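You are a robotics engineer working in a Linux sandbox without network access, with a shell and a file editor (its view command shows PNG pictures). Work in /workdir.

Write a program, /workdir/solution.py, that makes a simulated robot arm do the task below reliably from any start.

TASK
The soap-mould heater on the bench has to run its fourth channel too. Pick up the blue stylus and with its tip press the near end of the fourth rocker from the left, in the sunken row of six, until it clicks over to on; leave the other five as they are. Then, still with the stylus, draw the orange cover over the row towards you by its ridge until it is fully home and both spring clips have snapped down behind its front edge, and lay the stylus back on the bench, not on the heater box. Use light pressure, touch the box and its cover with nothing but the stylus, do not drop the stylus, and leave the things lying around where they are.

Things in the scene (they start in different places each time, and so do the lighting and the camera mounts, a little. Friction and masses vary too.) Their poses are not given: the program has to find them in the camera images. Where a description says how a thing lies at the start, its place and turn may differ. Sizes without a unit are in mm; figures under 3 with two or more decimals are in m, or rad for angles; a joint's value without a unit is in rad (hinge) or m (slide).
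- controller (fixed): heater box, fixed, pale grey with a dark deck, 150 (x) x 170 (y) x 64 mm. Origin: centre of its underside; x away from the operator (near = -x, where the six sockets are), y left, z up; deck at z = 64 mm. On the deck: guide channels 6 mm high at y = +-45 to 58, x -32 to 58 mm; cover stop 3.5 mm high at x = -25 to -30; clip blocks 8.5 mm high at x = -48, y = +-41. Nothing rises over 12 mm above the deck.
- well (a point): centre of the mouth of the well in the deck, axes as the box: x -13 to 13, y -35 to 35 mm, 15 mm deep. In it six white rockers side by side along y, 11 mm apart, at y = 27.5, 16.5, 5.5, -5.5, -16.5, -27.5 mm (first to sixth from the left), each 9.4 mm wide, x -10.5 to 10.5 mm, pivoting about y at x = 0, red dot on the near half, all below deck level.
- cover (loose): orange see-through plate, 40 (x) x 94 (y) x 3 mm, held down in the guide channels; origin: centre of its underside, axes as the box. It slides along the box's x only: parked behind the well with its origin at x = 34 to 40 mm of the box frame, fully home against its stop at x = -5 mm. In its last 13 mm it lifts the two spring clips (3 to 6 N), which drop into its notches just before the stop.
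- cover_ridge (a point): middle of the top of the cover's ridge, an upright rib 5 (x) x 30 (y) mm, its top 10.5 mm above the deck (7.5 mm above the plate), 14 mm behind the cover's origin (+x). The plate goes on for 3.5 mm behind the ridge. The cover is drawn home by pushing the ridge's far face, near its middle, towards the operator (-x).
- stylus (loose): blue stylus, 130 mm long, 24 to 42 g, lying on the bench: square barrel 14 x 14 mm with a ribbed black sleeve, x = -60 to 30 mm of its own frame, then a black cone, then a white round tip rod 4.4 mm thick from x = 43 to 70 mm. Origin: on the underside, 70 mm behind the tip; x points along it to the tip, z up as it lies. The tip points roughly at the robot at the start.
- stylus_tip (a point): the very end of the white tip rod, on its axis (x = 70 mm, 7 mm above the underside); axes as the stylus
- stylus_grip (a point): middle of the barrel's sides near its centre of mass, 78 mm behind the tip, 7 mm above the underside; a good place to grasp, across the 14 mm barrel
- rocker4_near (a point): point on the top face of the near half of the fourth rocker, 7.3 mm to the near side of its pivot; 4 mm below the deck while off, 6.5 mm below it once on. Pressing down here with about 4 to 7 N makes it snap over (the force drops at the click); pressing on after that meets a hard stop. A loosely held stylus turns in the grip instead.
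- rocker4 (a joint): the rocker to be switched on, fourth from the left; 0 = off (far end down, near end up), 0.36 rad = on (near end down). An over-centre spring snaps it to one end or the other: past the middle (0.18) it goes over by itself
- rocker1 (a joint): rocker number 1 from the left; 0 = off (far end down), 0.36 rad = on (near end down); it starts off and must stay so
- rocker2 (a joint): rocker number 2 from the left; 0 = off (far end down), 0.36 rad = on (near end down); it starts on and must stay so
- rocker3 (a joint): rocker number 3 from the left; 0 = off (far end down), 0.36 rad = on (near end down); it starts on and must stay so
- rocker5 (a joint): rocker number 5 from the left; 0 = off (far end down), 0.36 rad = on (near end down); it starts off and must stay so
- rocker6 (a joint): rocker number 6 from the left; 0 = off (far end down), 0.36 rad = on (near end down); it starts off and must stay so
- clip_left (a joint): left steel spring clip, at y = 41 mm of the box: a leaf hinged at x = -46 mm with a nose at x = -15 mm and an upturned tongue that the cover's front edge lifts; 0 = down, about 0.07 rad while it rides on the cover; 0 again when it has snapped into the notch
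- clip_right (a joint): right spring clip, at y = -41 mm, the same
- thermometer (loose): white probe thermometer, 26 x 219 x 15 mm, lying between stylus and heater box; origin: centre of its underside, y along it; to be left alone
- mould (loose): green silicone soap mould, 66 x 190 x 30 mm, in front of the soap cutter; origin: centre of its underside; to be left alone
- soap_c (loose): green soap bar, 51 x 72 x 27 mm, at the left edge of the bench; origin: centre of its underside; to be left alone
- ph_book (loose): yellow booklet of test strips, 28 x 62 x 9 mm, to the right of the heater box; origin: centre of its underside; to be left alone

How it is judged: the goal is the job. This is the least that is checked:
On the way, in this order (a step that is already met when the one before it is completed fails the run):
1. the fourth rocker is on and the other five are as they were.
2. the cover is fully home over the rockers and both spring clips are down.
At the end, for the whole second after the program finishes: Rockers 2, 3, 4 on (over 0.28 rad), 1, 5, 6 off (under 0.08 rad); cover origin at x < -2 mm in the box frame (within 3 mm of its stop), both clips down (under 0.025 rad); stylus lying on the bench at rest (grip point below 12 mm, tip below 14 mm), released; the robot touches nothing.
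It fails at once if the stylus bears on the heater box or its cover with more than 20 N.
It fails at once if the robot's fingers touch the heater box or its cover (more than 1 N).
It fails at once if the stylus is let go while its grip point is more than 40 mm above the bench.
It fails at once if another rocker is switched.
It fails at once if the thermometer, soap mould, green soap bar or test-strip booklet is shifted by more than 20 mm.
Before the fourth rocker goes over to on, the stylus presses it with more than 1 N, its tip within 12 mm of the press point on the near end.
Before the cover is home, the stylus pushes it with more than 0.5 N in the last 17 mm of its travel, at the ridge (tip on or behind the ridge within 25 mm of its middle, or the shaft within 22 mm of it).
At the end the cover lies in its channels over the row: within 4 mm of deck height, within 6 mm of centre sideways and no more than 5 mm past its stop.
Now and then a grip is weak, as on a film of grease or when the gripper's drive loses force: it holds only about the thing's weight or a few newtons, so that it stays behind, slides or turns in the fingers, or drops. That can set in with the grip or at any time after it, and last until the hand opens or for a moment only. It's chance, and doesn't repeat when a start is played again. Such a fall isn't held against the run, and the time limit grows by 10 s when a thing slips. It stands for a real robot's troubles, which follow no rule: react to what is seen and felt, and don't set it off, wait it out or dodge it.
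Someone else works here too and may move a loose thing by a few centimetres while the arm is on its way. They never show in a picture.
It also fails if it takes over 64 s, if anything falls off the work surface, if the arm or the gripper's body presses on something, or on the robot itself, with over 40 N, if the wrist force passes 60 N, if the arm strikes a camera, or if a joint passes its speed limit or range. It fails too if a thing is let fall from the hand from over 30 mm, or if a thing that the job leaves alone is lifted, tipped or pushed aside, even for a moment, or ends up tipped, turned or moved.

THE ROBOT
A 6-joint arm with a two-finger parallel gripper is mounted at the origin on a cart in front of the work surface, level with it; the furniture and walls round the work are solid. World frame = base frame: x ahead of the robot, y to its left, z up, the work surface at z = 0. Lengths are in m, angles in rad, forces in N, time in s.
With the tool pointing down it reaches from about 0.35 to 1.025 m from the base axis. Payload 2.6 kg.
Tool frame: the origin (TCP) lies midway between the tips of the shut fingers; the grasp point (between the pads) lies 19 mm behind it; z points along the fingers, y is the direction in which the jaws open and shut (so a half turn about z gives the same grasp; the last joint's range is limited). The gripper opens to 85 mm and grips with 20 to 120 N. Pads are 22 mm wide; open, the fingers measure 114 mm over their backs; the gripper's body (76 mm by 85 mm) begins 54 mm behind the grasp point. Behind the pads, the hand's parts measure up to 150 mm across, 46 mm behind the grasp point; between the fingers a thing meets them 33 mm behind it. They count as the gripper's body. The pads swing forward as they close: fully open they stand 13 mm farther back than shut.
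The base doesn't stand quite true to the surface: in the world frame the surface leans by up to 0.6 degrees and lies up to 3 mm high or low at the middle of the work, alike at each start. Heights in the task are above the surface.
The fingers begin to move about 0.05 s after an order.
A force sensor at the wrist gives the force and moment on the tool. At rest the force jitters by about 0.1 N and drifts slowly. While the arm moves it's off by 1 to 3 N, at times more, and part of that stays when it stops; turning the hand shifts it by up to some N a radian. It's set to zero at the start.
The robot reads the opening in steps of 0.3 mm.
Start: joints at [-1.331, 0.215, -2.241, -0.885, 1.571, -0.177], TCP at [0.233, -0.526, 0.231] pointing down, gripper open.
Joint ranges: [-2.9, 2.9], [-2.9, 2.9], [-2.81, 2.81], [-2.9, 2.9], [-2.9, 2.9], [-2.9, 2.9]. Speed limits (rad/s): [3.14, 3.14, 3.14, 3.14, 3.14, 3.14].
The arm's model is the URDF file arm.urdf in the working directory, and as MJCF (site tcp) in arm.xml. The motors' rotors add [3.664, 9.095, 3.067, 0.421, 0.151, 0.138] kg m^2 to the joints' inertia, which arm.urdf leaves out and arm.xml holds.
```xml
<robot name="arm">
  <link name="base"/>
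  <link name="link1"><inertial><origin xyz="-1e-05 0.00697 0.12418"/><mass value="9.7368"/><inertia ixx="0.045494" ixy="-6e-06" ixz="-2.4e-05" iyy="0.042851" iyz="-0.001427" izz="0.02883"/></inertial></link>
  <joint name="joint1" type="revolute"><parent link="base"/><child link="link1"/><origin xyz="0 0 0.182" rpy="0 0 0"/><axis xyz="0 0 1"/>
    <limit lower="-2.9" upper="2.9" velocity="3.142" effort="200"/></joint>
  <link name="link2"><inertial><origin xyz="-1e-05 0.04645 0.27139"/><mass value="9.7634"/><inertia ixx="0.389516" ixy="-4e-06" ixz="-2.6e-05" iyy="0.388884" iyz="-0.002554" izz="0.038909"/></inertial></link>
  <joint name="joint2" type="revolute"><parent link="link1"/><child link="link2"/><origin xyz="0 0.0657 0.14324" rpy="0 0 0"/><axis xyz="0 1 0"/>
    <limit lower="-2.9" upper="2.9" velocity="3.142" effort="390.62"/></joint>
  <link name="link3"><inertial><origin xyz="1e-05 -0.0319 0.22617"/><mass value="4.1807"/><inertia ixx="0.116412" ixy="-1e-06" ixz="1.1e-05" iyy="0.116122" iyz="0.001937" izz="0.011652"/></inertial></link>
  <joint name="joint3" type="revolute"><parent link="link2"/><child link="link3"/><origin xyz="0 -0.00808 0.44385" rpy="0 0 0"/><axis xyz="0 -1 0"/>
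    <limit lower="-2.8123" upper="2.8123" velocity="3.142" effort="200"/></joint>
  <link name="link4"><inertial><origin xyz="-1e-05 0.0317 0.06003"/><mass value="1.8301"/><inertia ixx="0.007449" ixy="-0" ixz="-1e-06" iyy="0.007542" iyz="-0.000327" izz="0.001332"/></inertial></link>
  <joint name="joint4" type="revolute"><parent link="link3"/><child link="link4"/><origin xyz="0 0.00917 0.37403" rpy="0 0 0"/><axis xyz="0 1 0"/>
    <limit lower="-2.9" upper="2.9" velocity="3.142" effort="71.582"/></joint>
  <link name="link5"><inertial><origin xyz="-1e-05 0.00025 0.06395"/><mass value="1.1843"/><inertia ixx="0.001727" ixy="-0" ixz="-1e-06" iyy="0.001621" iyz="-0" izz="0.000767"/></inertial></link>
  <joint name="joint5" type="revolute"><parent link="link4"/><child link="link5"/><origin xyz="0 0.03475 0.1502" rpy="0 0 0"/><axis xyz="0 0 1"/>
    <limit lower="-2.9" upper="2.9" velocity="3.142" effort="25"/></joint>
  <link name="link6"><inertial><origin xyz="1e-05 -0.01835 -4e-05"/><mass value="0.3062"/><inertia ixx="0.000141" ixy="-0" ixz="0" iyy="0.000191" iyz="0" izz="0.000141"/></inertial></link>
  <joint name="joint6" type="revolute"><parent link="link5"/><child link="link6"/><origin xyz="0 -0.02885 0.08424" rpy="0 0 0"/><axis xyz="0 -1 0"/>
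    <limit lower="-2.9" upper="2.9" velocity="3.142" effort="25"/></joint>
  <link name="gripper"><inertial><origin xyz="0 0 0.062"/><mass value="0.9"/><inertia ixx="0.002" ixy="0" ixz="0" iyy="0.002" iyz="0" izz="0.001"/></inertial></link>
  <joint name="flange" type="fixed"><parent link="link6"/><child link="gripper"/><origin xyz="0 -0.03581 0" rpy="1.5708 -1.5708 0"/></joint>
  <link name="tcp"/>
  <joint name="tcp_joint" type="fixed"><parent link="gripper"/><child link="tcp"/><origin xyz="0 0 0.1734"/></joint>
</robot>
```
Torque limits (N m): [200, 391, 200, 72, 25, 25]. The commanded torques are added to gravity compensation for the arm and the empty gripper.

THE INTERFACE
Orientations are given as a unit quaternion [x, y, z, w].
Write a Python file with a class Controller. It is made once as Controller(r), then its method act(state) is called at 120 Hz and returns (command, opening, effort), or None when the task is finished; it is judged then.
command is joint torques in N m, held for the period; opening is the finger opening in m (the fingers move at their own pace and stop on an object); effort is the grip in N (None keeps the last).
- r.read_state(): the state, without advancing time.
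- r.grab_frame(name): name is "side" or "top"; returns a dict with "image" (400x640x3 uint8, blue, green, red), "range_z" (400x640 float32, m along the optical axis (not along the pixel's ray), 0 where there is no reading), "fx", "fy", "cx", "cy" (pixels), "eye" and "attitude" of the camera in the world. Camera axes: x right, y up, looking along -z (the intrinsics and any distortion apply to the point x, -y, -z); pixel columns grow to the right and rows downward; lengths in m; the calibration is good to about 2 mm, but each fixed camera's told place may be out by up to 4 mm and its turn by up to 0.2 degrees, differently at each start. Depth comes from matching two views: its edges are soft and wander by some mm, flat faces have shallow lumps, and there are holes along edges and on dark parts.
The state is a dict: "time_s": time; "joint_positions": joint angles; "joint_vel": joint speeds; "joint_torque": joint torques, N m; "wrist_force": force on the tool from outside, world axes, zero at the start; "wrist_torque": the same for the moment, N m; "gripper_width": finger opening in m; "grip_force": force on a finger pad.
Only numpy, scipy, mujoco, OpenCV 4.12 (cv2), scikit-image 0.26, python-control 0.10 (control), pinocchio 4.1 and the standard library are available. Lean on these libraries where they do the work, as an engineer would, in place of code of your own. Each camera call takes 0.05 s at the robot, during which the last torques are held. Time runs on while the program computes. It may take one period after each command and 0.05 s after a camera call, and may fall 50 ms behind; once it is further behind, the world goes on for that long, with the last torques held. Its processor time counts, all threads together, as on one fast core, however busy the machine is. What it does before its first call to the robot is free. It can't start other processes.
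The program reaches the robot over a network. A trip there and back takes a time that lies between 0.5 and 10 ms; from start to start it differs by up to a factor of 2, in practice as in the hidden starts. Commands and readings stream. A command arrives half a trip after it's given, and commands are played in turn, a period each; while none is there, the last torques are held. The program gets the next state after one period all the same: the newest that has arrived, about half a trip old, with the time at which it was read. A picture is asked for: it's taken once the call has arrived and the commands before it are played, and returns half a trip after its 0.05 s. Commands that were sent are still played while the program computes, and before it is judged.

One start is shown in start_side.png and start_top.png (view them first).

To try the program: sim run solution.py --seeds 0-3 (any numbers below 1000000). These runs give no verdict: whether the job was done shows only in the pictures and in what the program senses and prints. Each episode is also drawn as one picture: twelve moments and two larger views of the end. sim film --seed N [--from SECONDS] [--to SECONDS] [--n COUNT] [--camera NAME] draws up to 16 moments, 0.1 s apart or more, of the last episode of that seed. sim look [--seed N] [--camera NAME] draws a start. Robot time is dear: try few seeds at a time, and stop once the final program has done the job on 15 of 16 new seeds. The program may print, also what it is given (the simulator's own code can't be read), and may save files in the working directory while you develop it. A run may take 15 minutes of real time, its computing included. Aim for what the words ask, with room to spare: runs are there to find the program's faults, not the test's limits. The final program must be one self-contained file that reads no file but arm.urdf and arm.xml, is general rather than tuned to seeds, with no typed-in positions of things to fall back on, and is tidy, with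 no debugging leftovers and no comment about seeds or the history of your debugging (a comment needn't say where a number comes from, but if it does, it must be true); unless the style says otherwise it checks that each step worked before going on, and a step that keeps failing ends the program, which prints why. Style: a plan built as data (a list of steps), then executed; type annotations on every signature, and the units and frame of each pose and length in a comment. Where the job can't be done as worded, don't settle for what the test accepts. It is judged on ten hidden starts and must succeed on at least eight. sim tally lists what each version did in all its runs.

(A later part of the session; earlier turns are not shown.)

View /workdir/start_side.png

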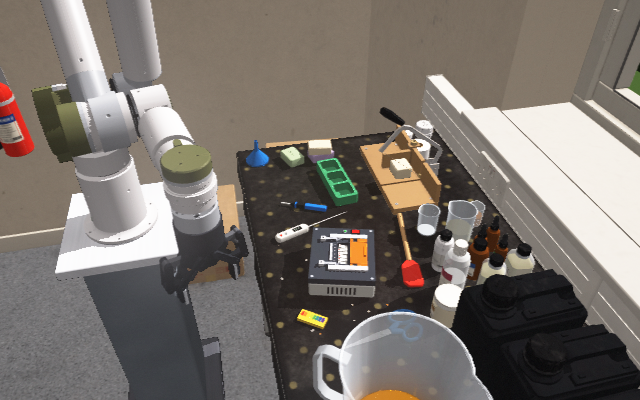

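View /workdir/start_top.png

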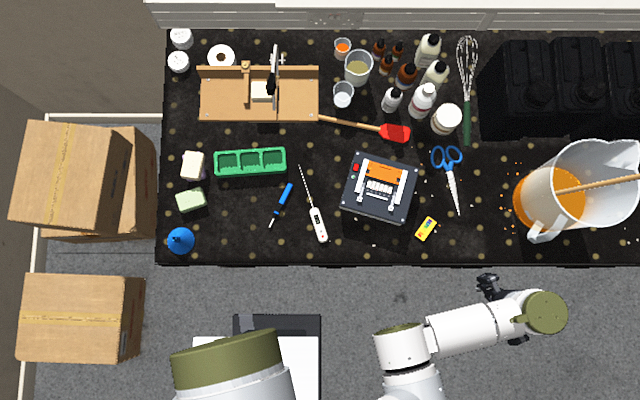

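```bash
cd /workdir; cat > ed.py <<'E'
s=open('solution.py').read()
def rep(a,b):
    global s
    assert s.count(a)==1,(s.count(a),a)
    s=s.replace(a,b)
def between(a,b,new):
    global s
    i=s.index(a);j=s.index(b,i);s=s[:i]+new+s[j:]
between("    def check_laid","    def back_off","")
rep("        self.holding, self.just_laid, arm.opening = False, True, OPENING\n        self.stylus = self.stylus.shifted(along * max(0.0, slide))\n","        self.holding, arm.opening = False, OPENING\n")
rep('''        yield from arm.move(arm.target.shifted(0.045 * Z))
''','''        yield from arm.move(arm.target.shifted(0.045 * Z))
        side, = yield from self.look("side")
        seen = find_lying_stylus(side, self.stylus.shifted(along * max(0.0, slide)), 0.015)
        if seen is None:
            self.stylus_found = False
            raise StepFailed("the stylus is not where it was laid")
        self.stylus = seen
''')
rep('''    Step("check that it lies on the bench", Job.check_laid, lambda job: job.just_laid),\n''','')
rep(" = self.just_laid = False"," = False")
rep("        on_bench = self.stylus.p[2] < bench_level(cloud, self.stylus.p) + HALF_BARREL + 0.002\n","")
rep("not (on_bench and (handy","not (lies_free(top, cloud, self.stylus) and (handy")
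between("def hand_is_clear","    across = cells(-1, 1, 7)",'''def heights_seen(top: View, cloud: Array, points: Array) -> Array:
    """World heights (m) of the surfaces seen on the lines of sight through world points (k, 3; m)."""
    ground = cv2.medianBlur(np.nan_to_num(cloud[..., 2]).astype(np.float32), 3)
    return top.sample(ground, points[None])[0]


def lies_free(top: View, cloud: Array, stylus: Pose) -> bool:
    """Whether a stylus at that world pose is on the bare bench, not on or across something."""
    beside = stylus.point(grid(cells(TAIL[0], TIP[0], 20), [-0.018, 0.018], 0))
    return bool(np.all(heights_seen(top, cloud, beside) < bench_level(cloud, stylus.p) + 0.007))


def hand_is_clear(top: View, cloud: Array, tool: Pose) -> bool:
    """Whether the opened hand at a world pose stays above all that the top camera sees."""
''')
between("    ground = cv2.medianBlur(np.nan_to_num(cloud[..., 2]).astype(np.float32), 3)\n    return bool","\n\n# ------","    return bool(np.all(heights_seen(top, cloud, points) < points[:, 2] + 0.003))\n")
rep("(depth + 0.010) * up), 0.18","(depth + 0.014) * up), 0.18")
rep("arm.feel(-up, 0.018,","arm.feel(-up, 0.020,")
open('work.py','w').write(s)
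open('solution.py','w').write(''.join(l for l in s.splitlines(True) if '# DEV' not in l))
E
python ed.py; cat solution.py | sed -n 1,420p
```

```bash
cd /workdir; sleep 1; cat solution.py | sed -n '421,$p'
```

```text
"""Switch on the heater's fourth rocker and close its cover, both with the stylus.

The cameras place the stylus and the box to within several mm. The stylus is gripped with
a leaning hand and stood upright; its tip then feels the deck and two faces of a guide
channel, which ties the tip to the box well enough to hit one rocker.

Units: m, rad, s, N throughout. Frames:
  world   the robot's base: x ahead, y left, z up
  tool    origin at the TCP, z along the fingers, y along the jaws' travel
  deck    the box's axes, origin at the centre of the well's mouth
  stylus  origin on its axis 70 mm behind the tip, x to the tip, z up as it lies
"""
from __future__ import annotations

from collections import Counter, deque
from collections.abc import Callable, Generator
from dataclasses import dataclass
from functools import partial
from itertools import accumulate, product
from typing import Any

import cv2
import mujoco
import numpy as np
from scipy.spatial import KDTree
from scipy.spatial.transform import Rotation

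Array = np.ndarray
Motion = Generator[None, None, Any]  # yields once per control period

DT = 1 / 120  # s
X, Y, Z = np.eye(3)

# Heater box: m, deck frame.
BOX_SIZE = (0.150, 0.170)
DECK_HEIGHT = 0.064  # above the bench
CHANNEL_END_X = -0.032  # near end of the right guide channel
CHANNEL_SIDE_Y = -0.058  # its outer face
PRESS_XY = (-0.0076, -0.005)  # near end of rocker 4, a little towards rocker 3, which is on
ROCKER_OFF_Z, ROCKER_ON_Z = -0.004, -0.0065
COVER_HOME_X = -0.005
RIDGE_FACE_X = 0.0165  # the ridge's far face, behind the cover's origin
DRAW_Z = 0.0047  # tip height while drawing: over the plate, under the ridge's top
BARE_DECK_XY = (-0.043, -0.068)  # free deck off the right channel's near corner
SKIM_Z = 0.002  # tip height while feeling for the channel
CLEAR_Z = 0.016  # tip height that clears everything on the deck

# Stylus: m, stylus frame.
TIP = 0.070 * X
TAIL = -0.060 * X
HOLD = -0.004 * X  # where the TCP goes, so that the pads bear round the centre of mass
TIP_RADIUS = 0.0022
TIP_CENTRE = TIP - TIP_RADIUS * X  # of the rounded end
HALF_BARREL = 0.007

# Hand.
LEAN = np.radians(15)  # of the fingers from the vertical, towards the tip, when gripping
SLANT = np.radians(25)  # of the working stylus from the vertical, its tail away from the hand
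OPENING = 0.038  # m, round the barrel
PAD_HALF_WIDTH = 0.011  # m
FINGER_GIVE = 0.0008  # m at the tip, when it is pushed along the jaws with TOUCH_FORCE
PAD_STIFFNESS = 30e3  # N of grip per m of opening, measured
PAD_GAP = 0.0015  # m, left between the shut pads and the bench
PAD_SWING = 0.002  # m, the pads' advance as they close from OPENING
CARRY_Z = 0.15  # m, world height of the TCP when crossing the bench
WRIST_ROOM = 0.085  # m, wanted between the hand's or wrist's axis and tall things
WRIST_HEIGHT = 0.15  # m, world, wanted for joint 4
FIRM_GRIP, LIGHT_GRIP = 120.0, 20.0  # N

# Forces, N.
TOUCH_FORCE = 2.2
SEATED_FORCE = 5.0  # on the rocker's stop, after the click
PRESS_LIMIT = 10.0
DRAW_LIMIT = 11.0
BUMP_FORCE = 7.0
BENCH_LIMIT = 20.0  # while laying the stylus down
TRAVEL_LIMIT = 20.0  # well above the sensor's error in fast moves


class StepFailed(Exception):
    """A step's check did not pass."""


# ---------------------------------------------------------------- geometry

@dataclass(frozen=True)
class Pose:
    """A frame's place in its parent frame."""

    p: Array  # origin, m
    R: Array  # rotation matrix

    def __matmul__(self, other: Pose) -> Pose:
        return Pose(self.point(other.p), self.R @ other.R)

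    def point(self, local: Array) -> Array:
        """Local points (..., 3) in the parent frame, m."""
        return np.asarray(local) @ self.R.T + self.p

    def inverse(self) -> Pose:
        return Pose(-self.R.T @ self.p, self.R.T)

    def shifted(self, offset: Array) -> Pose:
        """The pose moved by offset (m, parent frame)."""
        return Pose(self.p + offset, self.R)

    @property
    def yaw(self) -> float:
        """Heading of the x axis, rad."""
        return float(np.arctan2(self.R[1, 0], self.R[0, 0]))

    @property
    def pitch(self) -> float:
        """Dip of the x axis below the parent's xy plane, rad; past a right angle if it points back."""
        return float(np.arctan2(-self.R[2, 0], self.R[2, 2]))


def turn(axis: Array, angle: float) -> Array:
    """Matrix of a rotation by angle (rad) about a unit axis."""
    return Rotation.from_rotvec(axis * angle).as_matrix()


def grid(xs: Any, ys: Any, zs: Any) -> Array:
    """All combinations of the given coordinates, as (n, 3) points."""
    return np.stack(np.meshgrid(xs, ys, zs, indexing="ij"), -1).reshape(-1, 3)


def cells(low: float, high: float, count: int) -> Array:
    """Centres of count equal cells between low and high."""
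    return low + (np.arange(count) + 0.5) * (high - low) / count


# ---------------------------------------------------------------- vision

class View:
    """One camera frame, as maps of the colours that matter."""

    def __init__(self, frame: dict[str, Any]) -> None:
        self.camera = Pose(frame["eye"], Rotation.from_quat(frame["attitude"]).as_matrix())
        self.focal = np.array([frame["fx"], -frame["fy"]])
        self.centre = np.array([frame["cx"], frame["cy"]])
        self.depth = frame["range_z"]
        b, g, r = cv2.split(frame["image"].astype(np.float32))
        self.white = np.minimum(np.minimum(b, g), r) / 255
        self.orange = np.clip((r - b) / (r + b + 40) / 0.15, 0, 1)
        self.blue = np.clip(((b - r) / (b + r + 40) - 0.12) / 0.25, 0, 1) * (b > g - 10)
        thin = cv2.morphologyEx(self.white, cv2.MORPH_TOPHAT, np.ones((5, 5), np.uint8))
        self.thin_white = np.clip(thin / 0.35, 0, 1)

    def cloud(self) -> Array:
        """World point (m) of every pixel; NaN where there is no depth."""
        rows, cols = np.indices(self.depth.shape)
        rays = np.dstack([(cols - self.centre[0]) / self.focal[0],
                          (rows - self.centre[1]) / self.focal[1], -np.ones(rows.shape)])
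        return self.camera.point(rays * np.where(self.depth > 0, self.depth, np.nan)[..., None])

    def project(self, points: Array) -> Array:
        """Pixel (column, row) of world points (..., 3; m)."""
        local = (points - self.camera.p) @ self.camera.R
        return self.centre - self.focal * local[..., :2] / local[..., 2:]

    def sample(self, image: Array, points: Array) -> Array:
        """Values of an image where world points (n, k, 3; m) appear."""
        return cv2.remap(image, self.project(points).astype(np.float32), None, cv2.INTER_LINEAR)

    def other_blue(self, stylus: Pose) -> Array:
        """Mask of the blue things in the picture, apart from a stylus at that world pose."""
        mask = (self.blue > 0.3).astype(np.uint8)
        tail, tip = self.project(stylus.point([TAIL, TIP])).round().astype(int)
        cv2.line(mask, tail, tip, 0, thickness=16)
        return cv2.dilate(mask, np.ones((3, 3), np.uint8)) > 0


def fit_pose(score: Callable[[Array, Array], Array], start: Pose, shifts: Array, turns: Array,
             rounds: int = 9, count: int = 120) -> tuple[Pose, float]:
    """Cross-entropy search for the world pose with the best score(origins, rotations).

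    Rows of shifts (m) and turns (rotation vectors, rad), both in the world frame, span the
    free directions; their lengths are the spreads first tried.
    """
    rng = np.random.default_rng(0)
    span = np.block([[shifts, np.zeros_like(shifts)], [np.zeros_like(turns), turns]])
    mean, spread = np.zeros(len(span)), np.eye(len(span))
    best = mean
    for _ in range(rounds):
        trials = np.vstack([best, rng.multivariate_normal(mean, spread, count)])
        moves = trials @ span
        origins = start.p + moves[:, :3]
        rotations = Rotation.from_rotvec(moves[:, 3:]).as_matrix() @ start.R
        scores = score(origins, rotations)
        order = np.argsort(-scores)
        elite = trials[order[:count // 10]]
        best, mean, spread = elite[0], elite.mean(0), 0.1 * spread + np.cov(elite.T)
    return Pose(origins[order[0]], rotations[order[0]]), float(scores[order[0]])


def placed(points: Array, origins: Array, rotations: Array) -> Array:
    """Local points (k, 3) or (n, k, 3) at each of n poses, as (n, k, 3) world points, m."""
    return points @ rotations.transpose(0, 2, 1) + origins[:, None]


def deck_pattern() -> tuple[Array, Array]:
    """Points (m, deck frame) on the white parts and on the dark deck, with their weights."""
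    channel_y = np.r_[cells(-0.058, -0.045, 5), cells(0.045, 0.058, 5)]
    white = np.vstack([grid(cells(-0.032, 0.058, 30), channel_y, 0.003),
                       grid(cells(-0.030, -0.025, 2), cells(-0.028, 0.028, 20), 0.002)])
    dark = np.vstack([grid(cells(-0.032, 0.058, 30), [-0.062, -0.0595, 0.0595, 0.062], 0.003),
                      grid([-0.036, -0.0335, 0.0595, 0.062], channel_y, 0.003),
                      grid([-0.034, -0.0315, -0.0235], cells(-0.028, 0.028, 20), 0.002)])
    weights = np.r_[np.full(len(white), 1 / len(white)), np.full(len(dark), -1 / len(dark))]
    return np.vstack([white, dark]), weights


def fit_deck(view: View, guess: Pose) -> tuple[Pose, float]:
    """The deck's world pose near a guess, at the guess's height, and its contrast."""
    points, weights = deck_pattern()
    image = cv2.GaussianBlur(view.white, (0, 0), 0.7)
    return fit_pose(lambda p, R: view.sample(image, placed(points, p, R)) @ weights,
                    guess, 0.005 * np.array([X, Y]), 0.03 * Z[None], rounds=7, count=80)


def deck_level(cloud: Array, deck: Pose) -> float:
    """World height (m) of the bare deck in a point cloud."""
    x, y, z = deck.inverse().point(cloud[np.abs(cloud[..., 2] - deck.p[2]) < 0.015]).T
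    bare = (x > -0.068) & (x < 0.06) & (np.abs(y) < 0.078) & ((x < -0.04) | (y < -0.064))
    if bare.sum() < 50:
        raise StepFailed("the heater's deck is hidden")
    return float(deck.p[2] + np.median(z[bare]))


def find_deck(view: View, cloud: Array) -> Pose:
    """The deck's world pose: a slab of the box's size that bears the deck's pattern."""
    level = np.abs(cloud[..., 2] - DECK_HEIGHT) < 0.018
    slabs = cv2.morphologyEx(level.astype(np.uint8), cv2.MORPH_CLOSE, np.ones((3, 3), np.uint8))
    count, labels = cv2.connectedComponents(cv2.morphologyEx(slabs, cv2.MORPH_OPEN, np.ones((7, 7), np.uint8)))
    fits = []
    for label in range(1, count):
        points = cloud[(labels == label) & level]
        centre, size, degrees = cv2.minAreaRect(points[:, :2].astype(np.float32))
        if np.allclose(sorted(size), BOX_SIZE, atol=0.025):
            yaw = np.radians((degrees + 45) % 90 - 45)  # the near side faces the robot
            guess = Pose(np.array([*centre, np.median(points[:, 2])]), turn(Z, yaw))
            fits.append(fit_deck(view, guess.shifted((deck_level(cloud, guess) - guess.p[2]) * Z)))
    if not fits or max(contrast for _, contrast in fits) < 0.12:
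        raise StepFailed("the heater box is not to be seen")
    return max(fits, key=lambda fit: fit[1])[0]


def find_cover(view: View, deck: Pose) -> float:
    """x (m, deck frame) of the cover's origin."""
    xs = np.arange(-0.012, 0.046, 0.0002)
    plate = grid(cells(-0.02, 0.02, 20), cells(-0.03, 0.03, 13), 0.003)
    match = view.sample(view.orange, deck.point(plate + xs[:, None, None] * X)).mean(1)
    if match.max() < 0.5:
        raise StepFailed("the cover is not to be seen")
    return float(xs[match > match.max() - 0.03].mean())


def stylus_skin() -> tuple[Array, Array, Array]:
    """Surface patches of the stylus: points (m), normals times area (m^2), and kinds.

    Stylus frame. Kinds: 0 blue barrel, 1 black sleeve, 2 white rod.
    """
    parts = [(grid(TAIL[0], cells(-HALF_BARREL, HALF_BARREL, 3), cells(-HALF_BARREL, HALF_BARREL, 3)),
              -X * (2 * HALF_BARREL) ** 2, 0)]
    sections = [(-0.060, 0.0, HALF_BARREL, 0, 15, 3), (0.0, 0.023, HALF_BARREL, 1, 5, 1),
                (0.023, 0.030, HALF_BARREL, 0, 2, 3), (0.043, 0.070, TIP_RADIUS, 2, 9, 1)]
    for roll in (turn(X, quarter * np.pi / 2) for quarter in range(4)):
        for low, high, half, kind, along, across in sections:
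            face = grid(cells(low, high, along), cells(-half, half, across), half)
            parts.append((face @ roll.T, roll @ Z * 2 * half * (high - low), kind))
    return (np.vstack([points for points, _, _ in parts]),
            np.vstack([np.tile(area / len(points), (len(points), 1)) for points, area, _ in parts]),
            np.concatenate([np.full(len(points), kind) for points, _, kind in parts]))


def past_tail(sight: Array) -> Array:
    """Points (n, 3, 3; m) that appear just past the tail from n unit directions; all in the stylus frame."""
    outward = unit_rows(sight[:, :1] * sight - X)
    reach = HALF_BARREL * np.abs(sight[:, :1]) + [0.0015, 0.004, 0.0065]
    return TAIL + reach[..., None] * outward[:, None]


def fit_stylus(views: list[View], guess: Pose, shifts: Array, turns: Array,
               rod: float = 3.0) -> tuple[Pose, float]:
    """The stylus's world pose near a guess (see fit_pose), and a match of up to about 1.

    rod weights the white rod against the blue barrel; it needs a dark background to count for much.
    """
    points, areas, kinds = stylus_skin()
    colours = np.array([[1, 0], [-0.2, 0], [0, rod]])[kinds]  # reward for blue and for thin white

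    def matcher(blur: float) -> Callable[[Array, Array], Array]:
        images = [cv2.GaussianBlur(np.dstack([v.blue, v.thin_white]), (0, 0), blur) for v in views]

        def score(origins: Array, rotations: Array) -> Array:
            total, world = 0.0, placed(points, origins, rotations)
            for view, image in zip(views, images):
                sight = unit_rows(np.einsum("ni,nij->nj", view.camera.p - origins, rotations))  # stylus frame
                shown = np.maximum(sight @ areas.T, 0)
                seen = np.einsum("nkc,kc->nk", view.sample(image, world), colours)
                spill = view.sample(image, placed(past_tail(sight), origins, rotations))[..., 0].mean(1)
                total = total + (shown * (seen - 0.15)).sum(1) - 2e-4 * spill
            return total / (0.001 * len(views))
        return score

    rough, _ = fit_pose(matcher(2.0), guess, shifts, turns, rounds=4, count=200)
    return fit_pose(matcher(0.7), rough, 0.003 * unit_rows(shifts), 0.06 * unit_rows(turns), rounds=6, count=80)


def find_lying_stylus(view: View, near: Pose, spread: float) -> Pose | None:
    """World pose of the stylus on the bench, within about twice spread (m) of a pose; None if not there."""
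    seen, match = fit_stylus([view], near, spread * np.array([X, Y]), 10 * spread * Z[None])
    return seen if match > 0.6 else None


def find_held_stylus(view: View, expected: Pose) -> Pose:
    """World pose of a stylus that may have slid or turned between the pads, seen along the jaws."""
    along, jaws, across = expected.R.T
    fits = [fit_stylus([view], expected @ Pose(np.zeros(3), turn(Y, pitch)),
                       np.array([0.015 * along, 0.004 * across]), 0.25 * jaws[None], rod=0.3)
            for pitch in (0.0, 0.7, -0.7, 1.4, -1.4)]
    fits.append(fit_stylus([view], expected, 0.003 * np.array([along, across]), 0.02 * jaws[None], rod=0.3))
    return max(fits, key=lambda fit: fit[1])[0]


def unit_rows(rows: Array) -> Array:
    return rows / np.linalg.norm(rows, axis=1, keepdims=True)


def bench_level(cloud: Array, near: Array) -> float:
    """World height (m) of the bench round a world point (m)."""
    points = cloud[np.abs(cloud[..., 2]) < 0.012]
    return float(np.median(points[np.linalg.norm(points[:, :2] - near[:2], axis=1) < 0.15, 2]))


def settle(top: View, cloud: Array, level: Pose) -> Pose:
    """Give a level world pose of the stylus the height and slope that the depth along it shows."""
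    along = cells(-0.055, 0.025, 24)
    heights = top.sample(cloud[..., 2].astype(np.float32), level.point(grid(along, 0, HALF_BARREL))[None])[0]
    known = np.isfinite(heights)
    resting = bench_level(cloud, level.p) + HALF_BARREL
    if known.sum() < 8 or np.median(heights[known]) < resting + 0.013:
        return level.shifted((resting - level.p[2]) * Z)
    slope, height = np.polyfit(along[known], heights[known], 1)
    return Pose(np.r_[level.p[:2], height - HALF_BARREL], level.R @ turn(Y, -np.arctan(slope)))


def find_stylus(top: View, cloud: Array) -> Pose:
    """The stylus's world pose: the best match among the slim blue blobs."""
    mask = (top.blue > 0.5) & (np.abs(cloud[..., 2] - 0.04) < 0.06)
    _, labels, stats, _ = cv2.connectedComponentsWithStats(mask.astype(np.uint8))
    search = 0.004 * np.array([X, Y]), 0.06 * Z[None]
    fits = []
    for label in np.flatnonzero(stats[1:, cv2.CC_STAT_AREA] > 40) + 1:
        points = cloud[labels == label]
        variances, axes = np.linalg.eigh(np.cov(points[:, :2].T))
        width, length = np.sqrt(12 * variances)
        if width < 0.026 and 0.03 < length < 0.1:
            centre = np.median(points, axis=0) - HALF_BARREL * Z
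            for way in (axes[:, 1], -axes[:, 1]):
                R = turn(Z, np.arctan2(way[1], way[0]))
                fits.append(fit_stylus([top], Pose(centre - R @ TAIL / 2, R), *search))
    if not fits or max(match for _, match in fits) < 0.45:
        raise StepFailed("the stylus is not to be seen")
    level = max(fits, key=lambda fit: fit[1])[0]
    return fit_stylus([top], settle(top, cloud, level), *search)[0]


def heights_seen(top: View, cloud: Array, points: Array) -> Array:
    """World heights (m) of the surfaces seen on the lines of sight through world points (k, 3; m)."""
    ground = cv2.medianBlur(np.nan_to_num(cloud[..., 2]).astype(np.float32), 3)
    return top.sample(ground, points[None])[0]


def lies_free(top: View, cloud: Array, stylus: Pose) -> bool:
    """Whether a stylus at that world pose is on the bare bench, not on or across something."""
    beside = stylus.point(grid(cells(TAIL[0], TIP[0], 20), [-0.018, 0.018], 0))
    return bool(np.all(heights_seen(top, cloud, beside) < bench_level(cloud, stylus.p) + 0.007))


def hand_is_clear(top: View, cloud: Array, tool: Pose) -> bool:
    """Whether the opened hand at a world pose stays above all that the top camera sees."""
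    across = cells(-1, 1, 7)
    fingers = grid(0.014 * across, [-0.034, -0.027, -0.020, 0.020, 0.027, 0.034], 0)
    links = grid(0.018 * across, [-0.050, -0.040, 0.040, 0.050], -0.038)
    body = grid(0.045 * across, 0.085 * cells(-1, 1, 13), -0.062)
    points = tool.point(np.vstack([fingers, links, body]))
    return bool(np.all(heights_seen(top, cloud, points) < points[:, 2] + 0.003))


# ---------------------------------------------------------------- arm

class Arm:
    """Computed-torque servo on a joint reference, and the motions that drive the reference."""

    BANDWIDTH = 22.0  # rad/s
    DRY_FRICTION = np.array([8.3, 22.1, 9.0, 3.9, 1.2, 1.06])  # N m, measured
    VISCOUS_FRICTION = np.array([4.4, 14.0, 4.8, 1.1, 0.55, 0.42])  # N m s/rad, measured
    TORQUE_LIMIT = np.array([150, 250, 150, 50, 18, 18])  # N m

    def __init__(self) -> None:
        self.model = mujoco.MjModel.from_xml_path("arm.xml")
        self.model.opt.gravity[:] = 0  # the robot compensates for gravity itself
        self.model.opt.disableflags |= mujoco.mjtDisableBit.mjDSBL_CONSTRAINT
        self.data = mujoco.MjData(self.model)
        self.state: dict[str, Any] = {}
        self.goal = np.zeros(6)  # joint reference for the coming period, rad
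        self.previous = np.zeros(6)  # and for the last one, rad
        self.speed = np.zeros(6)  # rad/s
        self.integral = np.zeros(6)  # rad s
        self.parked = False  # no torque: the joints' friction holds the arm
        self.opening = OPENING  # m
        self.grip = FIRM_GRIP  # N
        self.forces: deque[Array] = deque(maxlen=15)
        self.zero = np.zeros(3)  # N, world
        self.tall_things = KDTree(np.empty((0, 3)))  # m, world

    def sense(self, state: dict[str, Any]) -> None:
        if not self.state:
```

```text
            self.goal = self.previous = np.array(state["joint_positions"])
        self.state = state
        self.forces.append(np.array(state["wrist_force"]))

    def torque(self) -> Array:
        """Joint torques (N m) that follow the reference."""
        speed = (self.goal - self.previous) / DT
        error = self.previous - self.state["joint_positions"]
        self.integral = np.clip(self.integral + error * DT, -0.003, 0.003)
        w = self.BANDWIDTH
        self.data.qpos[:], self.data.qvel[:] = self.state["joint_positions"], speed
        self.data.qacc[:] = ((speed - self.speed) / DT + 1.7 * w * (self.speed - self.state["joint_vel"])
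                             + w ** 2 * error + 0.15 * w ** 3 * self.integral)
        mujoco.mj_inverse(self.model, self.data)
        friction = (0.95 * self.DRY_FRICTION * np.clip((speed + 5 * error) / 0.003, -1, 1)
                    + self.VISCOUS_FRICTION * speed)
        self.previous, self.speed = self.goal, speed
        if self.parked:
            return np.zeros(6)
        return np.clip(self.data.qfrc_inverse + friction, -self.TORQUE_LIMIT, self.TORQUE_LIMIT)

    def forward(self, joints: Array) -> Pose:
        """World pose of the tool at the given joint angles (rad)."""
        self.data.qpos[:] = joints
        mujoco.mj_kinematics(self.model, self.data)
        return Pose(self.data.site_xpos[0].copy(), self.data.site_xmat[0].reshape(3, 3).copy())

    def solve(self, tool: Pose, joints: Array, rounds: int = 2) -> Array:
        """Joint angles (rad) for a world pose of the tool, by Newton steps from joints."""
        jacobian = np.zeros((6, 6))
        for _ in range(rounds):
            now = self.forward(joints)
            mujoco.mj_comPos(self.model, self.data)
            mujoco.mj_jacSite(self.model, self.data, jacobian[:3], jacobian[3:], 0)
            miss = np.r_[tool.p - now.p, Rotation.from_matrix(tool.R @ now.R.T).as_rotvec()]
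            step = np.linalg.solve(jacobian, miss)
            joints = joints + step / max(1.0, np.abs(step).max() / 0.3)
        return joints

    def posture(self, tool: Pose) -> Array | None:
        """Elbow-up joint angles (rad) for a world pose of the tool; None if out of range."""
        joints = np.array([np.arctan2(tool.p[1], tool.p[0]), 0.5, -2.1, -1.03, np.pi / 2, 0.0])
        spin = self.forward(joints).R.T @ tool.R
        joints[5] = np.arctan2(spin[1, 0] - spin[0, 1], spin[0, 0] + spin[1, 1])
        joints = self.solve(tool, joints, rounds=25)
        joints[5] = (joints[5] + np.pi) % (2 * np.pi) - np.pi
        reached = np.linalg.norm(self.forward(joints).p - tool.p) < 1e-4
        return joints if reached and np.all(np.abs(joints) < self.model.jnt_range[:, 1] - 0.1) else None

    def joint_places(self, joints: Array) -> Array:
        """World places (m) of the six joints and the TCP at the given joint angles (rad)."""
        tcp = self.forward(joints).p
        return np.vstack([self.data.xpos[1:7], tcp])

    def note_tall_things(self, cloud: Array) -> None:
        """Keep the points of a world cloud (m) that lie ahead of the arm at about the wrist's height."""
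        front = self.joint_places(self.goal)[:, 0].max() + 0.11
        self.tall_things = KDTree(cloud[(cloud[..., 0] > front) & (cloud[..., 2] > 0.11) & (cloud[..., 2] < 0.45)])

    def room(self, postures: list[Array]) -> float:
        """Least distance (m, at most 0.2) from the axes of the hand and wrist to a tall thing, over postures (rad)."""
        points = []
        for joints in postures:
            hand = self.forward(joints).point(grid(0, 0, np.linspace(-0.26, -0.06, 6)))
            points += [hand, np.linspace(self.data.xpos[4], hand[1], 6)]
        return float(min(self.tall_things.query(np.vstack(points), distance_upper_bound=0.2)[0].min(), 0.2))

    def postures_along(self, tools: list[Pose], joints: Array) -> list[Array]:
        """Joint angles (rad) for a series of neighbouring world poses, beginning near joints."""
        return list(accumulate(tools, lambda near, tool: self.solve(tool, near, rounds=3), initial=joints))

    @property
    def tool(self) -> Pose:
        """Measured world pose of the tool."""
        return self.forward(self.state["joint_positions"])

    @property
    def target(self) -> Pose:
        """Commanded world pose of the tool."""
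        return self.forward(self.goal)

    @property
    def force(self) -> Array:
        """Smoothed force on the tool (N, world) since it was last zeroed."""
        return np.mean(list(self.forces)[-3:], axis=0) - self.zero

    def wait(self, seconds: float) -> Motion:
        for _ in range(round(seconds / DT)):
            yield

    def zero_force(self) -> Motion:
        yield from self.wait(0.15)
        self.zero = np.mean(self.forces, axis=0)

    def brake(self) -> Motion:
        """Bring the reference to rest after a motion was broken off."""
        speed = self.speed
        for share in np.linspace(1, 0, int(np.abs(speed).max() / 6 / DT) + 1, endpoint=False)[1:]:
            self.goal = self.goal + share * speed * DT
            yield

    def follow(self, path: Callable[[float], Pose], seconds: float, limit: float = np.inf) -> Motion:
        """Trace world poses path(0..1) with minimum jerk; fail if limit (N) resists the motion."""
        last = self.target.p
        for u in np.linspace(0, 1, int(seconds / DT) + 2)[1:]:
            tool = path(u ** 3 * (10 - 15 * u + 6 * u ** 2))
            self.goal = self.solve(tool, self.goal)
            yield
            step, last = tool.p - last, tool.p
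            if -self.force @ step > limit * max(np.linalg.norm(step), 1e-9):
                raise StepFailed("something is in the way")

    def move(self, tool: Pose, speed: float = 0.15, limit: float = np.inf) -> Motion:
        """Go straight to a nearby world pose at a mean speed (m/s); limit (N) as in follow."""
        start = self.target
        twist = Rotation.from_matrix(tool.R @ start.R.T).as_rotvec()
        shift = tool.p - start.p
        widest = np.abs(self.solve(tool, self.goal, rounds=5) - self.goal).max()  # rad
        seconds = 0.28 + max(np.linalg.norm(shift) / speed, widest)
        yield from self.follow(lambda s: Pose(start.p + s * shift, turn(twist, s) @ start.R), seconds, limit)

    def travel(self, tool: Pose) -> Motion:
        """Cross free air to a world pose, bowing the path towards the base if tall things are near."""
        first, last, start = self.goal, self.posture(tool), self.target.p
        if last is None:
            raise StepFailed("the pose is out of the arm's reach")
        inward = -unit_rows((start + tool.p)[None] * [1, 1, 0])[0]

        def path(bow: float, share: float) -> Pose:
            """The orientation comes from joint space, which keeps the wrist within its range."""
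            place = start + share * (tool.p - start) + bow * np.sin(np.pi * share) * inward
            return Pose(place, self.forward(first + share * (last - first)).R)

        for bow in (0.0, 0.03, 0.06):
            postures = self.postures_along([path(bow, k / 10) for k in range(1, 11)], first)
            yield
            if self.room(postures) >= min(WRIST_ROOM, self.room([first, last]) - 0.005):
                break
        else:
            raise StepFailed("there is no free path for the wrist")
        fastest = 10 * np.abs(np.diff(postures, axis=0)).max()  # rad per whole path
        seconds = 0.4 + max(0.75 * fastest, 2.4 * np.linalg.norm(tool.p - start))
        yield from self.follow(partial(path, bow), seconds, TRAVEL_LIMIT)

    def feel(self, way: Array, distance: float, speed: float, stop: Callable[[float], bool]) -> Motion:
        """Creep along a world direction (m, m/s) until stop(resisting force, N); return if it did."""
        start, gone, pace = self.target, 0.0, 0.0
        while gone < distance:
            pace = min(speed, pace + speed * DT / 0.18)
            gone += pace * DT
            self.goal = self.solve(start.shifted(gone * way), self.goal)
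            yield
            if stop(-self.force @ way):
                return True
        return False


# ---------------------------------------------------------------- the job

def grasp_pose(lean: float, hold: Array) -> Pose:
    """The tool in the stylus frame: TCP at hold (m), fingers leaning by lean (rad) towards the tip."""
    fingers = np.sin(lean) * X - np.cos(lean) * Z
    return Pose(hold, np.column_stack([np.cross(Y, fingers), Y, fingers]))


# The working grasp: the pads' lower corners just clear the bench.
GRASP = grasp_pose(LEAN, HOLD + (PAD_GAP + PAD_HALF_WIDTH * np.sin(LEAN) - HALF_BARREL) * Z)


class Job:
    """What is known about the scene, and the steps that work on it."""

    def __init__(self, robot: Any, arm: Arm) -> None:
        self.robot, self.arm = robot, arm
        unknown = Pose(np.zeros(3), np.eye(3))
        self.offsets: dict[str, Array] = {}  # corrections to the cameras' told places, m, world
        self.clutter: dict[str, Array] = {}  # per camera, the pixels of other blue things
        self.lookout = unknown  # the tool in the world, out of both cameras' way
        self.seen_deck = unknown  # world, as the cameras have it
        self.deck = unknown  # world, as the tip feels it
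        self.stylus = unknown  # world, where the cameras last had it lying
        self.rest = unknown  # the stylus in the world where it is to be laid down
        self.in_hand = unknown  # the stylus in the tool frame
        self.upright = np.eye(3)  # the tool's world orientation with the stylus tip down
        self.surveyed = self.stance_chosen = self.stylus_found = self.astray = self.holding = False
        self.rocker_on = self.cover_home = False

    # -- senses

    def look(self, *cameras: str) -> Motion:
        """Take pictures with the arm parked, since torques are held meanwhile; return the views."""
        yield from self.arm.wait(0.05)
        self.arm.parked = True
        yield
        self.arm.parked = False
        views = [View(self.robot.grab_frame(name)) for name in cameras]
        if self.surveyed:
            for name, view in zip(cameras, views):
                view.camera = view.camera.shifted(self.offsets[name])
                view.blue[self.clutter[name]] = 0
        return views

    def check_grip(self, firm: bool) -> None:
        """Fail if a held stylus is gone or, where a firm grip is needed, the pads have gone slack."""
        if self.holding and self.arm.state["gripper_width"] < 0.005:
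            self.holding = False
            self.stylus_found = np.linalg.norm(self.arm.tool.p - self.rest.p) < 0.04  # it stayed behind
            raise StepFailed("the stylus has slipped out of the fingers")
        if self.holding and firm and self.arm.state["grip_force"] < LIGHT_GRIP:
            raise StepFailed("the grip has gone weak")

    def see_slip(self) -> Motion:
        """Return the held stylus's pose, as the side camera sees it, in the frame it should have."""
        side, = yield from self.look("side")
        held = self.arm.tool @ self.in_hand
        slip = held.inverse() @ find_held_stylus(side, held)
        return slip

    @property
    def tip(self) -> Array:
        """Measured place of the tip's lowest point, m, deck frame."""
        return self.deck.inverse().point((self.arm.tool @ self.in_hand).point(TIP_CENTRE)) - TIP_RADIUS * Z

    def tool_for(self, x: float, y: float, z: float) -> Pose:
        """World pose of the tool that stands the tip's lowest point at x, y, z (m, deck frame)."""
        centre = self.deck.point([x, y, z + TIP_RADIUS])
        return Pose(centre - self.upright @ GRASP.inverse().point(TIP_CENTRE), self.upright)

    def tip_to(self, x: float, y: float, z: float, speed: float = 0.12) -> Motion:
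        """Move the tip straight to a point (m, deck frame) at a mean speed (m/s)."""
        yield from self.arm.move(self.tool_for(x, y, z), speed, BUMP_FORCE)

    def touch(self, way: Array, distance: float, speed: float, what: str) -> Motion:
        """Feel along a deck direction (m, m/s); return the tip (m, deck frame) at contact."""
        yield from self.arm.zero_force()
        if not (yield from self.arm.feel(self.deck.R @ way, distance, speed, lambda f: f > TOUCH_FORCE)):
            raise StepFailed(f"the tip did not feel {what}")
        return self.tip

    # -- steps

    def survey(self) -> Motion:
        """Find the box and the stylus, and shift the cameras so that they agree on the box."""
        self.lookout = self.arm.target
        top, side = yield from self.look("top", "side")
        cloud = top.cloud()
        from_top = find_deck(top, cloud)
        guess = from_top.shifted((deck_level(side.cloud(), from_top) - from_top.p[2]) * Z)
        gap = fit_deck(side, guess)[0].p - from_top.p
        if np.linalg.norm(gap) > 0.025:
            raise StepFailed("the cameras disagree on where the box is")
        self.offsets = {"top": gap / 2, "side": -gap / 2}
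        self.seen_deck = from_top.shifted(gap / 2)
        rough = find_stylus(top, cloud).shifted(gap / 2)
        top.camera, side.camera = top.camera.shifted(gap / 2), side.camera.shifted(-gap / 2)
        self.rest = self.stylus = fit_stylus([top, side], rough, 0.003 * np.eye(3), 0.03 * Z[None])[0]
        self.clutter = {"top": top.other_blue(self.stylus), "side": side.other_blue(self.stylus)}
        self.arm.note_tall_things(cloud)
        self.surveyed = self.stylus_found = True

    def choose_stance(self) -> Motion:
        """Pick the hand's heading at the box: from the left, with the jaws near the line of the pull.

        The pads then bear the pull squarely. The heading gives way where the wrist needs room.
        """
        def margin(swing: float) -> float:
            """Shortfall (m, <= 0) in wrist room or height with the hand swung by swing (rad)."""
            self.upright = self.deck.R @ turn(Z, np.pi / 2 + swing) @ turn(Y, np.pi / 2 - SLANT) @ GRASP.R
            first = self.arm.posture(self.tool_for(*BARE_DECK_XY, 0))
            if first is None:
                return -np.inf
            visited = [self.tool_for(*place) for place in grid(np.linspace(-0.02, 0.065, 4), 0, [0, 0.06])]
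            postures = self.arm.postures_along(visited, first)
            height = min(self.arm.joint_places(joints)[3, 2] for joints in postures)
            return min(0.0, self.arm.room(postures) - WRIST_ROOM, (height - WRIST_HEIGHT) / 2)

        self.deck = self.seen_deck
        margins = {}
        for swing in sorted(np.radians(np.arange(-40, 41, 4)), key=abs):
            margins[swing] = margin(swing)
            yield
            if margins[swing] == 0:
                break
        if margin(max(margins, key=margins.get)) < -0.025:
            raise StepFailed("there is no room for the wrist beside the box")
        self.stance_chosen = True

    def find_again(self) -> Motion:
        """Look for a lost stylus; it is astray if it cannot be used, or left, as it lies."""
        yield from self.arm.travel(self.lookout)
        top, side = yield from self.look("top", "side")
        cloud = top.cloud()
        self.stylus, self.stylus_found = find_stylus(top, cloud), True
        tool = self.stylus @ GRASP
        handy = (abs(self.stylus.yaw) > np.radians(135) and self.arm.posture(tool) is not None
                 and hand_is_clear(top, cloud, tool) and find_lying_stylus(side, self.stylus, 0.004) is not None)
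        self.astray = not (lies_free(top, cloud, self.stylus) and (handy or self.cover_home))

    def close_on_barrel(self, grasp: Pose) -> Motion:
        """Shut the fingers on the stylus; grasp is the tool's pose in the stylus frame."""
        self.arm.opening = 0.0
        yield from self.arm.wait(0.4)
        if not 0.007 < self.arm.state["gripper_width"] < 0.021:
            self.arm.opening = OPENING
            raise StepFailed("the fingers did not close on the barrel")
        self.in_hand, self.holding, self.stylus_found = grasp.inverse(), True, True

    def fetch(self) -> Motion:
        """Pick up a stray stylus by the top of its barrel, clear of whatever it lies on."""
        arm = self.arm
        top, = yield from self.look("top")
        cloud = top.cloud()
        self.stylus_found = False  # a failure from here on calls for a new look
        depth = 0.009 if self.stylus.p[2] < self.rest.p[2] + 0.02 else 0.005  # m, of the pinch
        for along, twist in product((-0.008, -0.028, 0.012, -0.048), (0.0, 0.3, -0.3)):
            grasp = grasp_pose(0.0, along * X + (HALF_BARREL - depth) * Z)
            tool = self.stylus @ Pose(np.zeros(3), turn(Z, twist)) @ grasp
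            if arm.posture(tool) is not None and hand_is_clear(top, cloud, tool):
                break
        else:
            raise StepFailed("there is no room for the fingers round the stylus")
        up = -tool.R[:, 2]
        arm.opening, arm.grip = 0.0, 2 * LIGHT_GRIP
        yield from arm.travel(tool.shifted((CARRY_Z - tool.p[2]) * Z))
        yield from arm.zero_force()
        yield from arm.move(tool.shifted((depth + 0.014) * up), 0.18, BUMP_FORCE)
        if not (yield from arm.feel(-up, 0.020, 0.014, lambda f: f > TOUCH_FORCE)):
            raise StepFailed("the fingertips did not feel the stylus")
        on_top = tool.shifted((arm.tool.p - tool.p) @ up * up)
        yield from arm.move(on_top.shifted(0.003 * up))
        arm.opening = OPENING
        yield from arm.wait(0.3)
        yield from arm.move(on_top.shifted(-depth * up), 0.04, TOUCH_FORCE)
        yield from self.close_on_barrel(grasp)
        self.stylus, self.astray = self.rest, False
        yield from arm.move(arm.target.shifted((CARRY_Z - arm.target.p[2]) * Z))

    def hover(self) -> Motion:
        """Come over the stylus, following it if it has been moved meanwhile."""
        if np.linalg.norm(self.arm.target.p - self.stylus.p) > 0.1:
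            yield from self.arm.travel((self.stylus @ GRASP).shifted(0.12 * Z))
        for _ in range(4):
            yield from self.arm.move((self.stylus @ GRASP).shifted(0.045 * Z), 0.2)
            side, = yield from self.look("side")
            seen = find_lying_stylus(side, self.stylus, 0.025)
            if seen is None:
                break
            if max(np.linalg.norm(seen.point(end) - self.stylus.point(end)) for end in (TIP, TAIL)) < 0.007:
                return
            self.stylus = seen
        self.stylus_found = False
        raise StepFailed("the stylus is no longer where it was")

    def pick_up(self) -> Motion:
        """Feel for the bench with the fingers astride the barrel, then take the working grasp."""
        arm = self.arm
        arm.opening, arm.grip = OPENING, FIRM_GRIP
        yield from self.hover()
        tool = self.stylus @ GRASP
        self.stylus_found = False  # a failure from here on calls for a new look
        yield from arm.zero_force()
        yield from arm.move(tool.shifted(0.008 * Z), 0.08, BUMP_FORCE)
        felt = yield from arm.feel(-Z, 0.022, 0.016, lambda f: f > 3)
        rise = arm.tool.p[2] + PAD_SWING + PAD_GAP - tool.p[2]
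        if not felt or rise > 0.009:
            raise StepFailed("the fingers did not find the bench beside the stylus")
        self.rest = self.stylus.shifted(rise * Z)
        yield from arm.move(self.rest @ GRASP)
        yield from self.close_on_barrel(GRASP)

    def lift(self) -> Motion:
        yield from self.arm.move(self.arm.target.shifted(0.025 * Z))
        slip = yield from self.see_slip()
        if abs(slip.pitch) > np.radians(7) or np.linalg.norm(slip.p) > 0.016:
            raise StepFailed("the stylus has shifted in the fingers")
        yield from self.arm.move(self.arm.target.shifted(0.11 * Z), 0.25)

    def stand_up(self) -> Motion:
        """Carry the stylus over the box, tip down, and see where it is against the deck."""
        self.deck = self.seen_deck
        yield from self.arm.travel(self.tool_for(*BARE_DECK_XY, 0.06))
        views = yield from self.look("side", "top")
        held = self.arm.tool @ self.in_hand
        seen, match = fit_stylus(views, held, 0.008 * np.eye(3), np.empty((0, 3)), rod=0.3)
        if match < 0.2 or np.linalg.norm(seen.p - held.p) > 0.018:
            raise StepFailed("the stylus has shifted in the fingers")
        self.deck = self.seen_deck.shifted(held.p - seen.p)

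    def feel_deck(self) -> Motion:
        """Touch the bare deck to fix its height."""
        yield from self.arm.zero_force()
        yield from self.tip_to(*BARE_DECK_XY, 0.010)
        contact = yield from self.touch(-Z, 0.020, 0.014, "the deck")
        self.deck = self.deck.shifted(contact[2] * Z)
        yield from self.tip_to(*BARE_DECK_XY, SKIM_Z)

    def feel_channel(self) -> Motion:
        """Touch the right guide channel's near end and outer face to fix the deck's x and y."""
        yield from self.tip_to(BARE_DECK_XY[0], -0.055, SKIM_Z)
        contact = yield from self.touch(X, 0.017, 0.014, "the channel's end")
        self.deck = self.deck.shifted(self.deck.R @ X * (contact[0] + TIP_RADIUS - FINGER_GIVE - CHANNEL_END_X))
        yield from self.tip_to(-0.038, BARE_DECK_XY[1], SKIM_Z)
        yield from self.tip_to(-0.015, BARE_DECK_XY[1], SKIM_Z)
        contact = yield from self.touch(Y, 0.016, 0.014, "the channel's side")
        self.deck = self.deck.shifted(self.deck.R @ Y * (contact[1] + TIP_RADIUS - CHANNEL_SIDE_Y))
        yield from self.tip_to(-0.015, -0.066, CLEAR_Z)

    def press_rocker(self) -> Motion:
        """Press until the rocker has clicked and met its stop, then check its height."""
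        yield from self.tip_to(*PRESS_XY, CLEAR_Z)
        yield from self.tip_to(*PRESS_XY, 0.001, 0.04)
        first = (yield from self.touch(-Z, 0.010, 0.010, "the rocker"))[2]
        if not ROCKER_ON_Z - 0.0015 < first < ROCKER_OFF_Z + 0.0015:
            raise StepFailed("the tip met something that is not at the rocker's height")

        def bottomed(force: float) -> bool:
            return force > (PRESS_LIMIT if self.tip[2] > first - 0.002 else SEATED_FORCE)

        stopped = yield from self.arm.feel(-Z, 0.006, 0.006, bottomed)
        if not stopped or abs(self.tip[2] - ROCKER_ON_Z + 0.0005) > 0.0013:
            raise StepFailed("the rocker did not click over")
        self.rocker_on = True
        yield from self.tip_to(*PRESS_XY, CLEAR_Z)

    def draw_cover(self) -> Motion:
        """Push the ridge through the clips to the stop, then check the cover's place by eye."""
        side, = yield from self.look("side")
        behind = find_cover(side, self.seen_deck) + RIDGE_FACE_X + TIP_RADIUS + 0.005
        home = COVER_HOME_X + RIDGE_FACE_X + TIP_RADIUS
        yield from self.tip_to(behind, 0, CLEAR_Z)
        yield from self.tip_to(behind, 0, DRAW_Z, 0.04)
        yield from self.arm.zero_force()
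        yield from self.tip_to(min(behind, home + 0.014), 0, DRAW_Z, 0.04)
        stopped = yield from self.arm.feel(-self.deck.R @ X, 0.022, 0.012, lambda f: f > DRAW_LIMIT)
        free = self.tip[0] + 0.007
        yield from self.tip_to(free, 0, DRAW_Z)
        side, = yield from self.look("side")
        if not stopped or find_cover(side, self.seen_deck) > COVER_HOME_X + 0.0035:
            raise StepFailed("the cover did not reach its stop")
        self.cover_home = True
        yield from self.tip_to(free, 0, 0.06, 0.2)

    def level_out(self, tool: Pose, low_end: Array, pitch: float) -> Motion:
        """Stand a tilted stylus on its low end and swing it down flat, ending just over tool (world).

        low_end is that end's offset from the TCP once flat (m, world); pitch is the tilt (rad).
        """
        arm = self.arm

        def arc(share: float, gap: float) -> Pose:
            swung = turn(self.rest.R @ Y, (1 - share) * pitch) @ low_end
            return tool.shifted(low_end - swung + gap * Z)

        yield from arm.move(arc(0, 0.010), 0.12, BENCH_LIMIT)
        reach = min(0.025, arm.target.p[2] - tool.p[2] - 0.003)
        if (yield from arm.feel(-Z, reach, 0.02, lambda f: f > 5)):  # the grip is firm: ease it, but keep hold
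            arm.opening = arm.state["gripper_width"] + (arm.state["grip_force"] - LIGHT_GRIP) / PAD_STIFFNESS
            yield from arm.wait(0.2)
        first = arm.target.p[2] - arc(0, 0).p[2]
        yield from arm.follow(lambda s: arc(s, first + s * (0.005 - first)), 0.4 + 0.8 * abs(pitch), BENCH_LIMIT)

    def lay_down(self) -> Motion:
        """Lay the stylus where it was taken from, however it now sits in the fingers."""
        arm = self.arm
        tool = self.rest @ self.in_hand.inverse()
        if np.linalg.norm((arm.target.p - tool.p)[:2]) > 0.01:
            yield from arm.travel(tool.shifted((CARRY_Z - tool.p[2]) * Z))
        slip = yield from self.see_slip()
        yield from arm.zero_force()
        along, slide = self.rest.R @ X, slip.p @ slip.R[:, 0]
        tool = tool.shifted(along * max(0.0, -slide))  # keeps the tail on bench known to be free
        if abs(slip.pitch) > np.radians(12):
            end = TIP if slip.pitch > 0 else TAIL
            yield from self.level_out(tool, along * (end[0] + slide - HOLD[0]), slip.pitch)
        else:
            droop = np.linalg.norm(TIP + slide * X - HOLD) * abs(np.sin(slip.pitch))
            gap = np.clip(arm.target.p[2] - tool.p[2], 0, 0.005 + droop)
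            yield from arm.move(tool.shifted(gap * Z), 0.18, BENCH_LIMIT)
        yield from arm.feel(-Z, arm.target.p[2] - tool.p[2] + 0.001, 0.012, lambda f: f > 4)
        if abs((yield from self.see_slip()).pitch) > np.radians(20):
            raise StepFailed("the stylus is not lying flat")
        self.holding, arm.opening = False, OPENING
        yield from arm.wait(0.35)
        yield from arm.move(arm.target.shifted(0.045 * Z))
        side, = yield from self.look("side")
        seen = find_lying_stylus(side, self.stylus.shifted(along * max(0.0, slide)), 0.015)
        if seen is None:
            self.stylus_found = False
            raise StepFailed("the stylus is not where it was laid")
        self.stylus = seen

    def back_off(self) -> Motion:
        """Stop, and rise high enough to cross the box, with room for a stylus that hangs low."""
        yield from self.arm.brake()
        here = self.arm.target
        if np.linalg.norm((here.p - self.rest.p)[:2]) > 0.08:
            height = CARRY_Z + 0.06 * self.holding
        else:
            height = 0.0 if self.holding else 0.05 if self.stylus_found else CARRY_Z
        yield from self.arm.move(here.shifted(max(height - here.p[2], 0.004) * Z), 0.2)


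@dataclass(frozen=True)
class Step:
    name: str
    run: Callable[[Job], Motion]
    needed: Callable[[Job], bool]
    firm_grip: bool = False  # break off if the grip weakens


def work_left(job: Job) -> bool:
    return not job.cover_home


# After a failure the arm backs off and the plan is taken from the top, skipping what is not needed.
PLAN = [
    Step("find the box and the stylus", Job.survey, lambda job: not job.surveyed),
    Step("choose the hand's stance", Job.choose_stance, lambda job: not job.stance_chosen),
    Step("give up the old grip", Job.lay_down, lambda job: job.holding),
    Step("find the stylus again", Job.find_again, lambda job: not job.stylus_found),
    Step("fetch the stray stylus", Job.fetch, lambda job: job.astray),
    Step("bring it back to its place", Job.lay_down, lambda job: job.holding),
    Step("grip the stylus", Job.pick_up, work_left),
    Step("lift the stylus", Job.lift, work_left, firm_grip=True),
    Step("stand the stylus over the box", Job.stand_up, work_left, firm_grip=True),
    Step("feel the deck", Job.feel_deck, work_left, firm_grip=True),
    Step("feel the guide channel", Job.feel_channel, work_left, firm_grip=True),
    Step("press the fourth rocker", Job.press_rocker, lambda job: not job.rocker_on, firm_grip=True),
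    Step("draw the cover home", Job.draw_cover, work_left, firm_grip=True),
    Step("lay the stylus down", Job.lay_down, lambda job: job.holding),
]
TRIES = 3  # per step


def execute(plan: list[Step], job: Job) -> Motion:
    """Run the plan until it is through or one step has failed TRIES times."""
    failures: Counter[str] = Counter()
    todo = deque(plan)
    while todo:
        step = todo.popleft()
        if not step.needed(job):
            continue
        print(f"{job.arm.state['time_s']:5.1f} s  {step.name}")
        try:
            for _ in step.run(job):
                yield
                job.check_grip(step.firm_grip)
        except StepFailed as failure:
            print(f"{job.arm.state['time_s']:5.1f} s  failed: {failure}")
            failures[step.name] += 1
            yield from job.back_off()
            if failures[step.name] == TRIES:
                print(f"Giving up: could not {step.name} in {TRIES} tries ({failure}).")
                return
            todo = deque(plan)
    print("Done: the fourth rocker is on, the cover is home and the stylus is on the bench.")


class Controller:
    def __init__(self, robot: Any) -> None:
        cv2.setNumThreads(1)
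        self.arm = Arm()
        self.job = Job(robot, self.arm)
        self.program = execute(PLAN, self.job)

    def act(self, state: dict[str, Any]) -> tuple[Array, float, float] | None:
        self.arm.sense(state)
        try:
            next(self.program)
        except StopIteration:
            return None
        return self.arm.torque(), self.arm.opening, self.arm.grip
```

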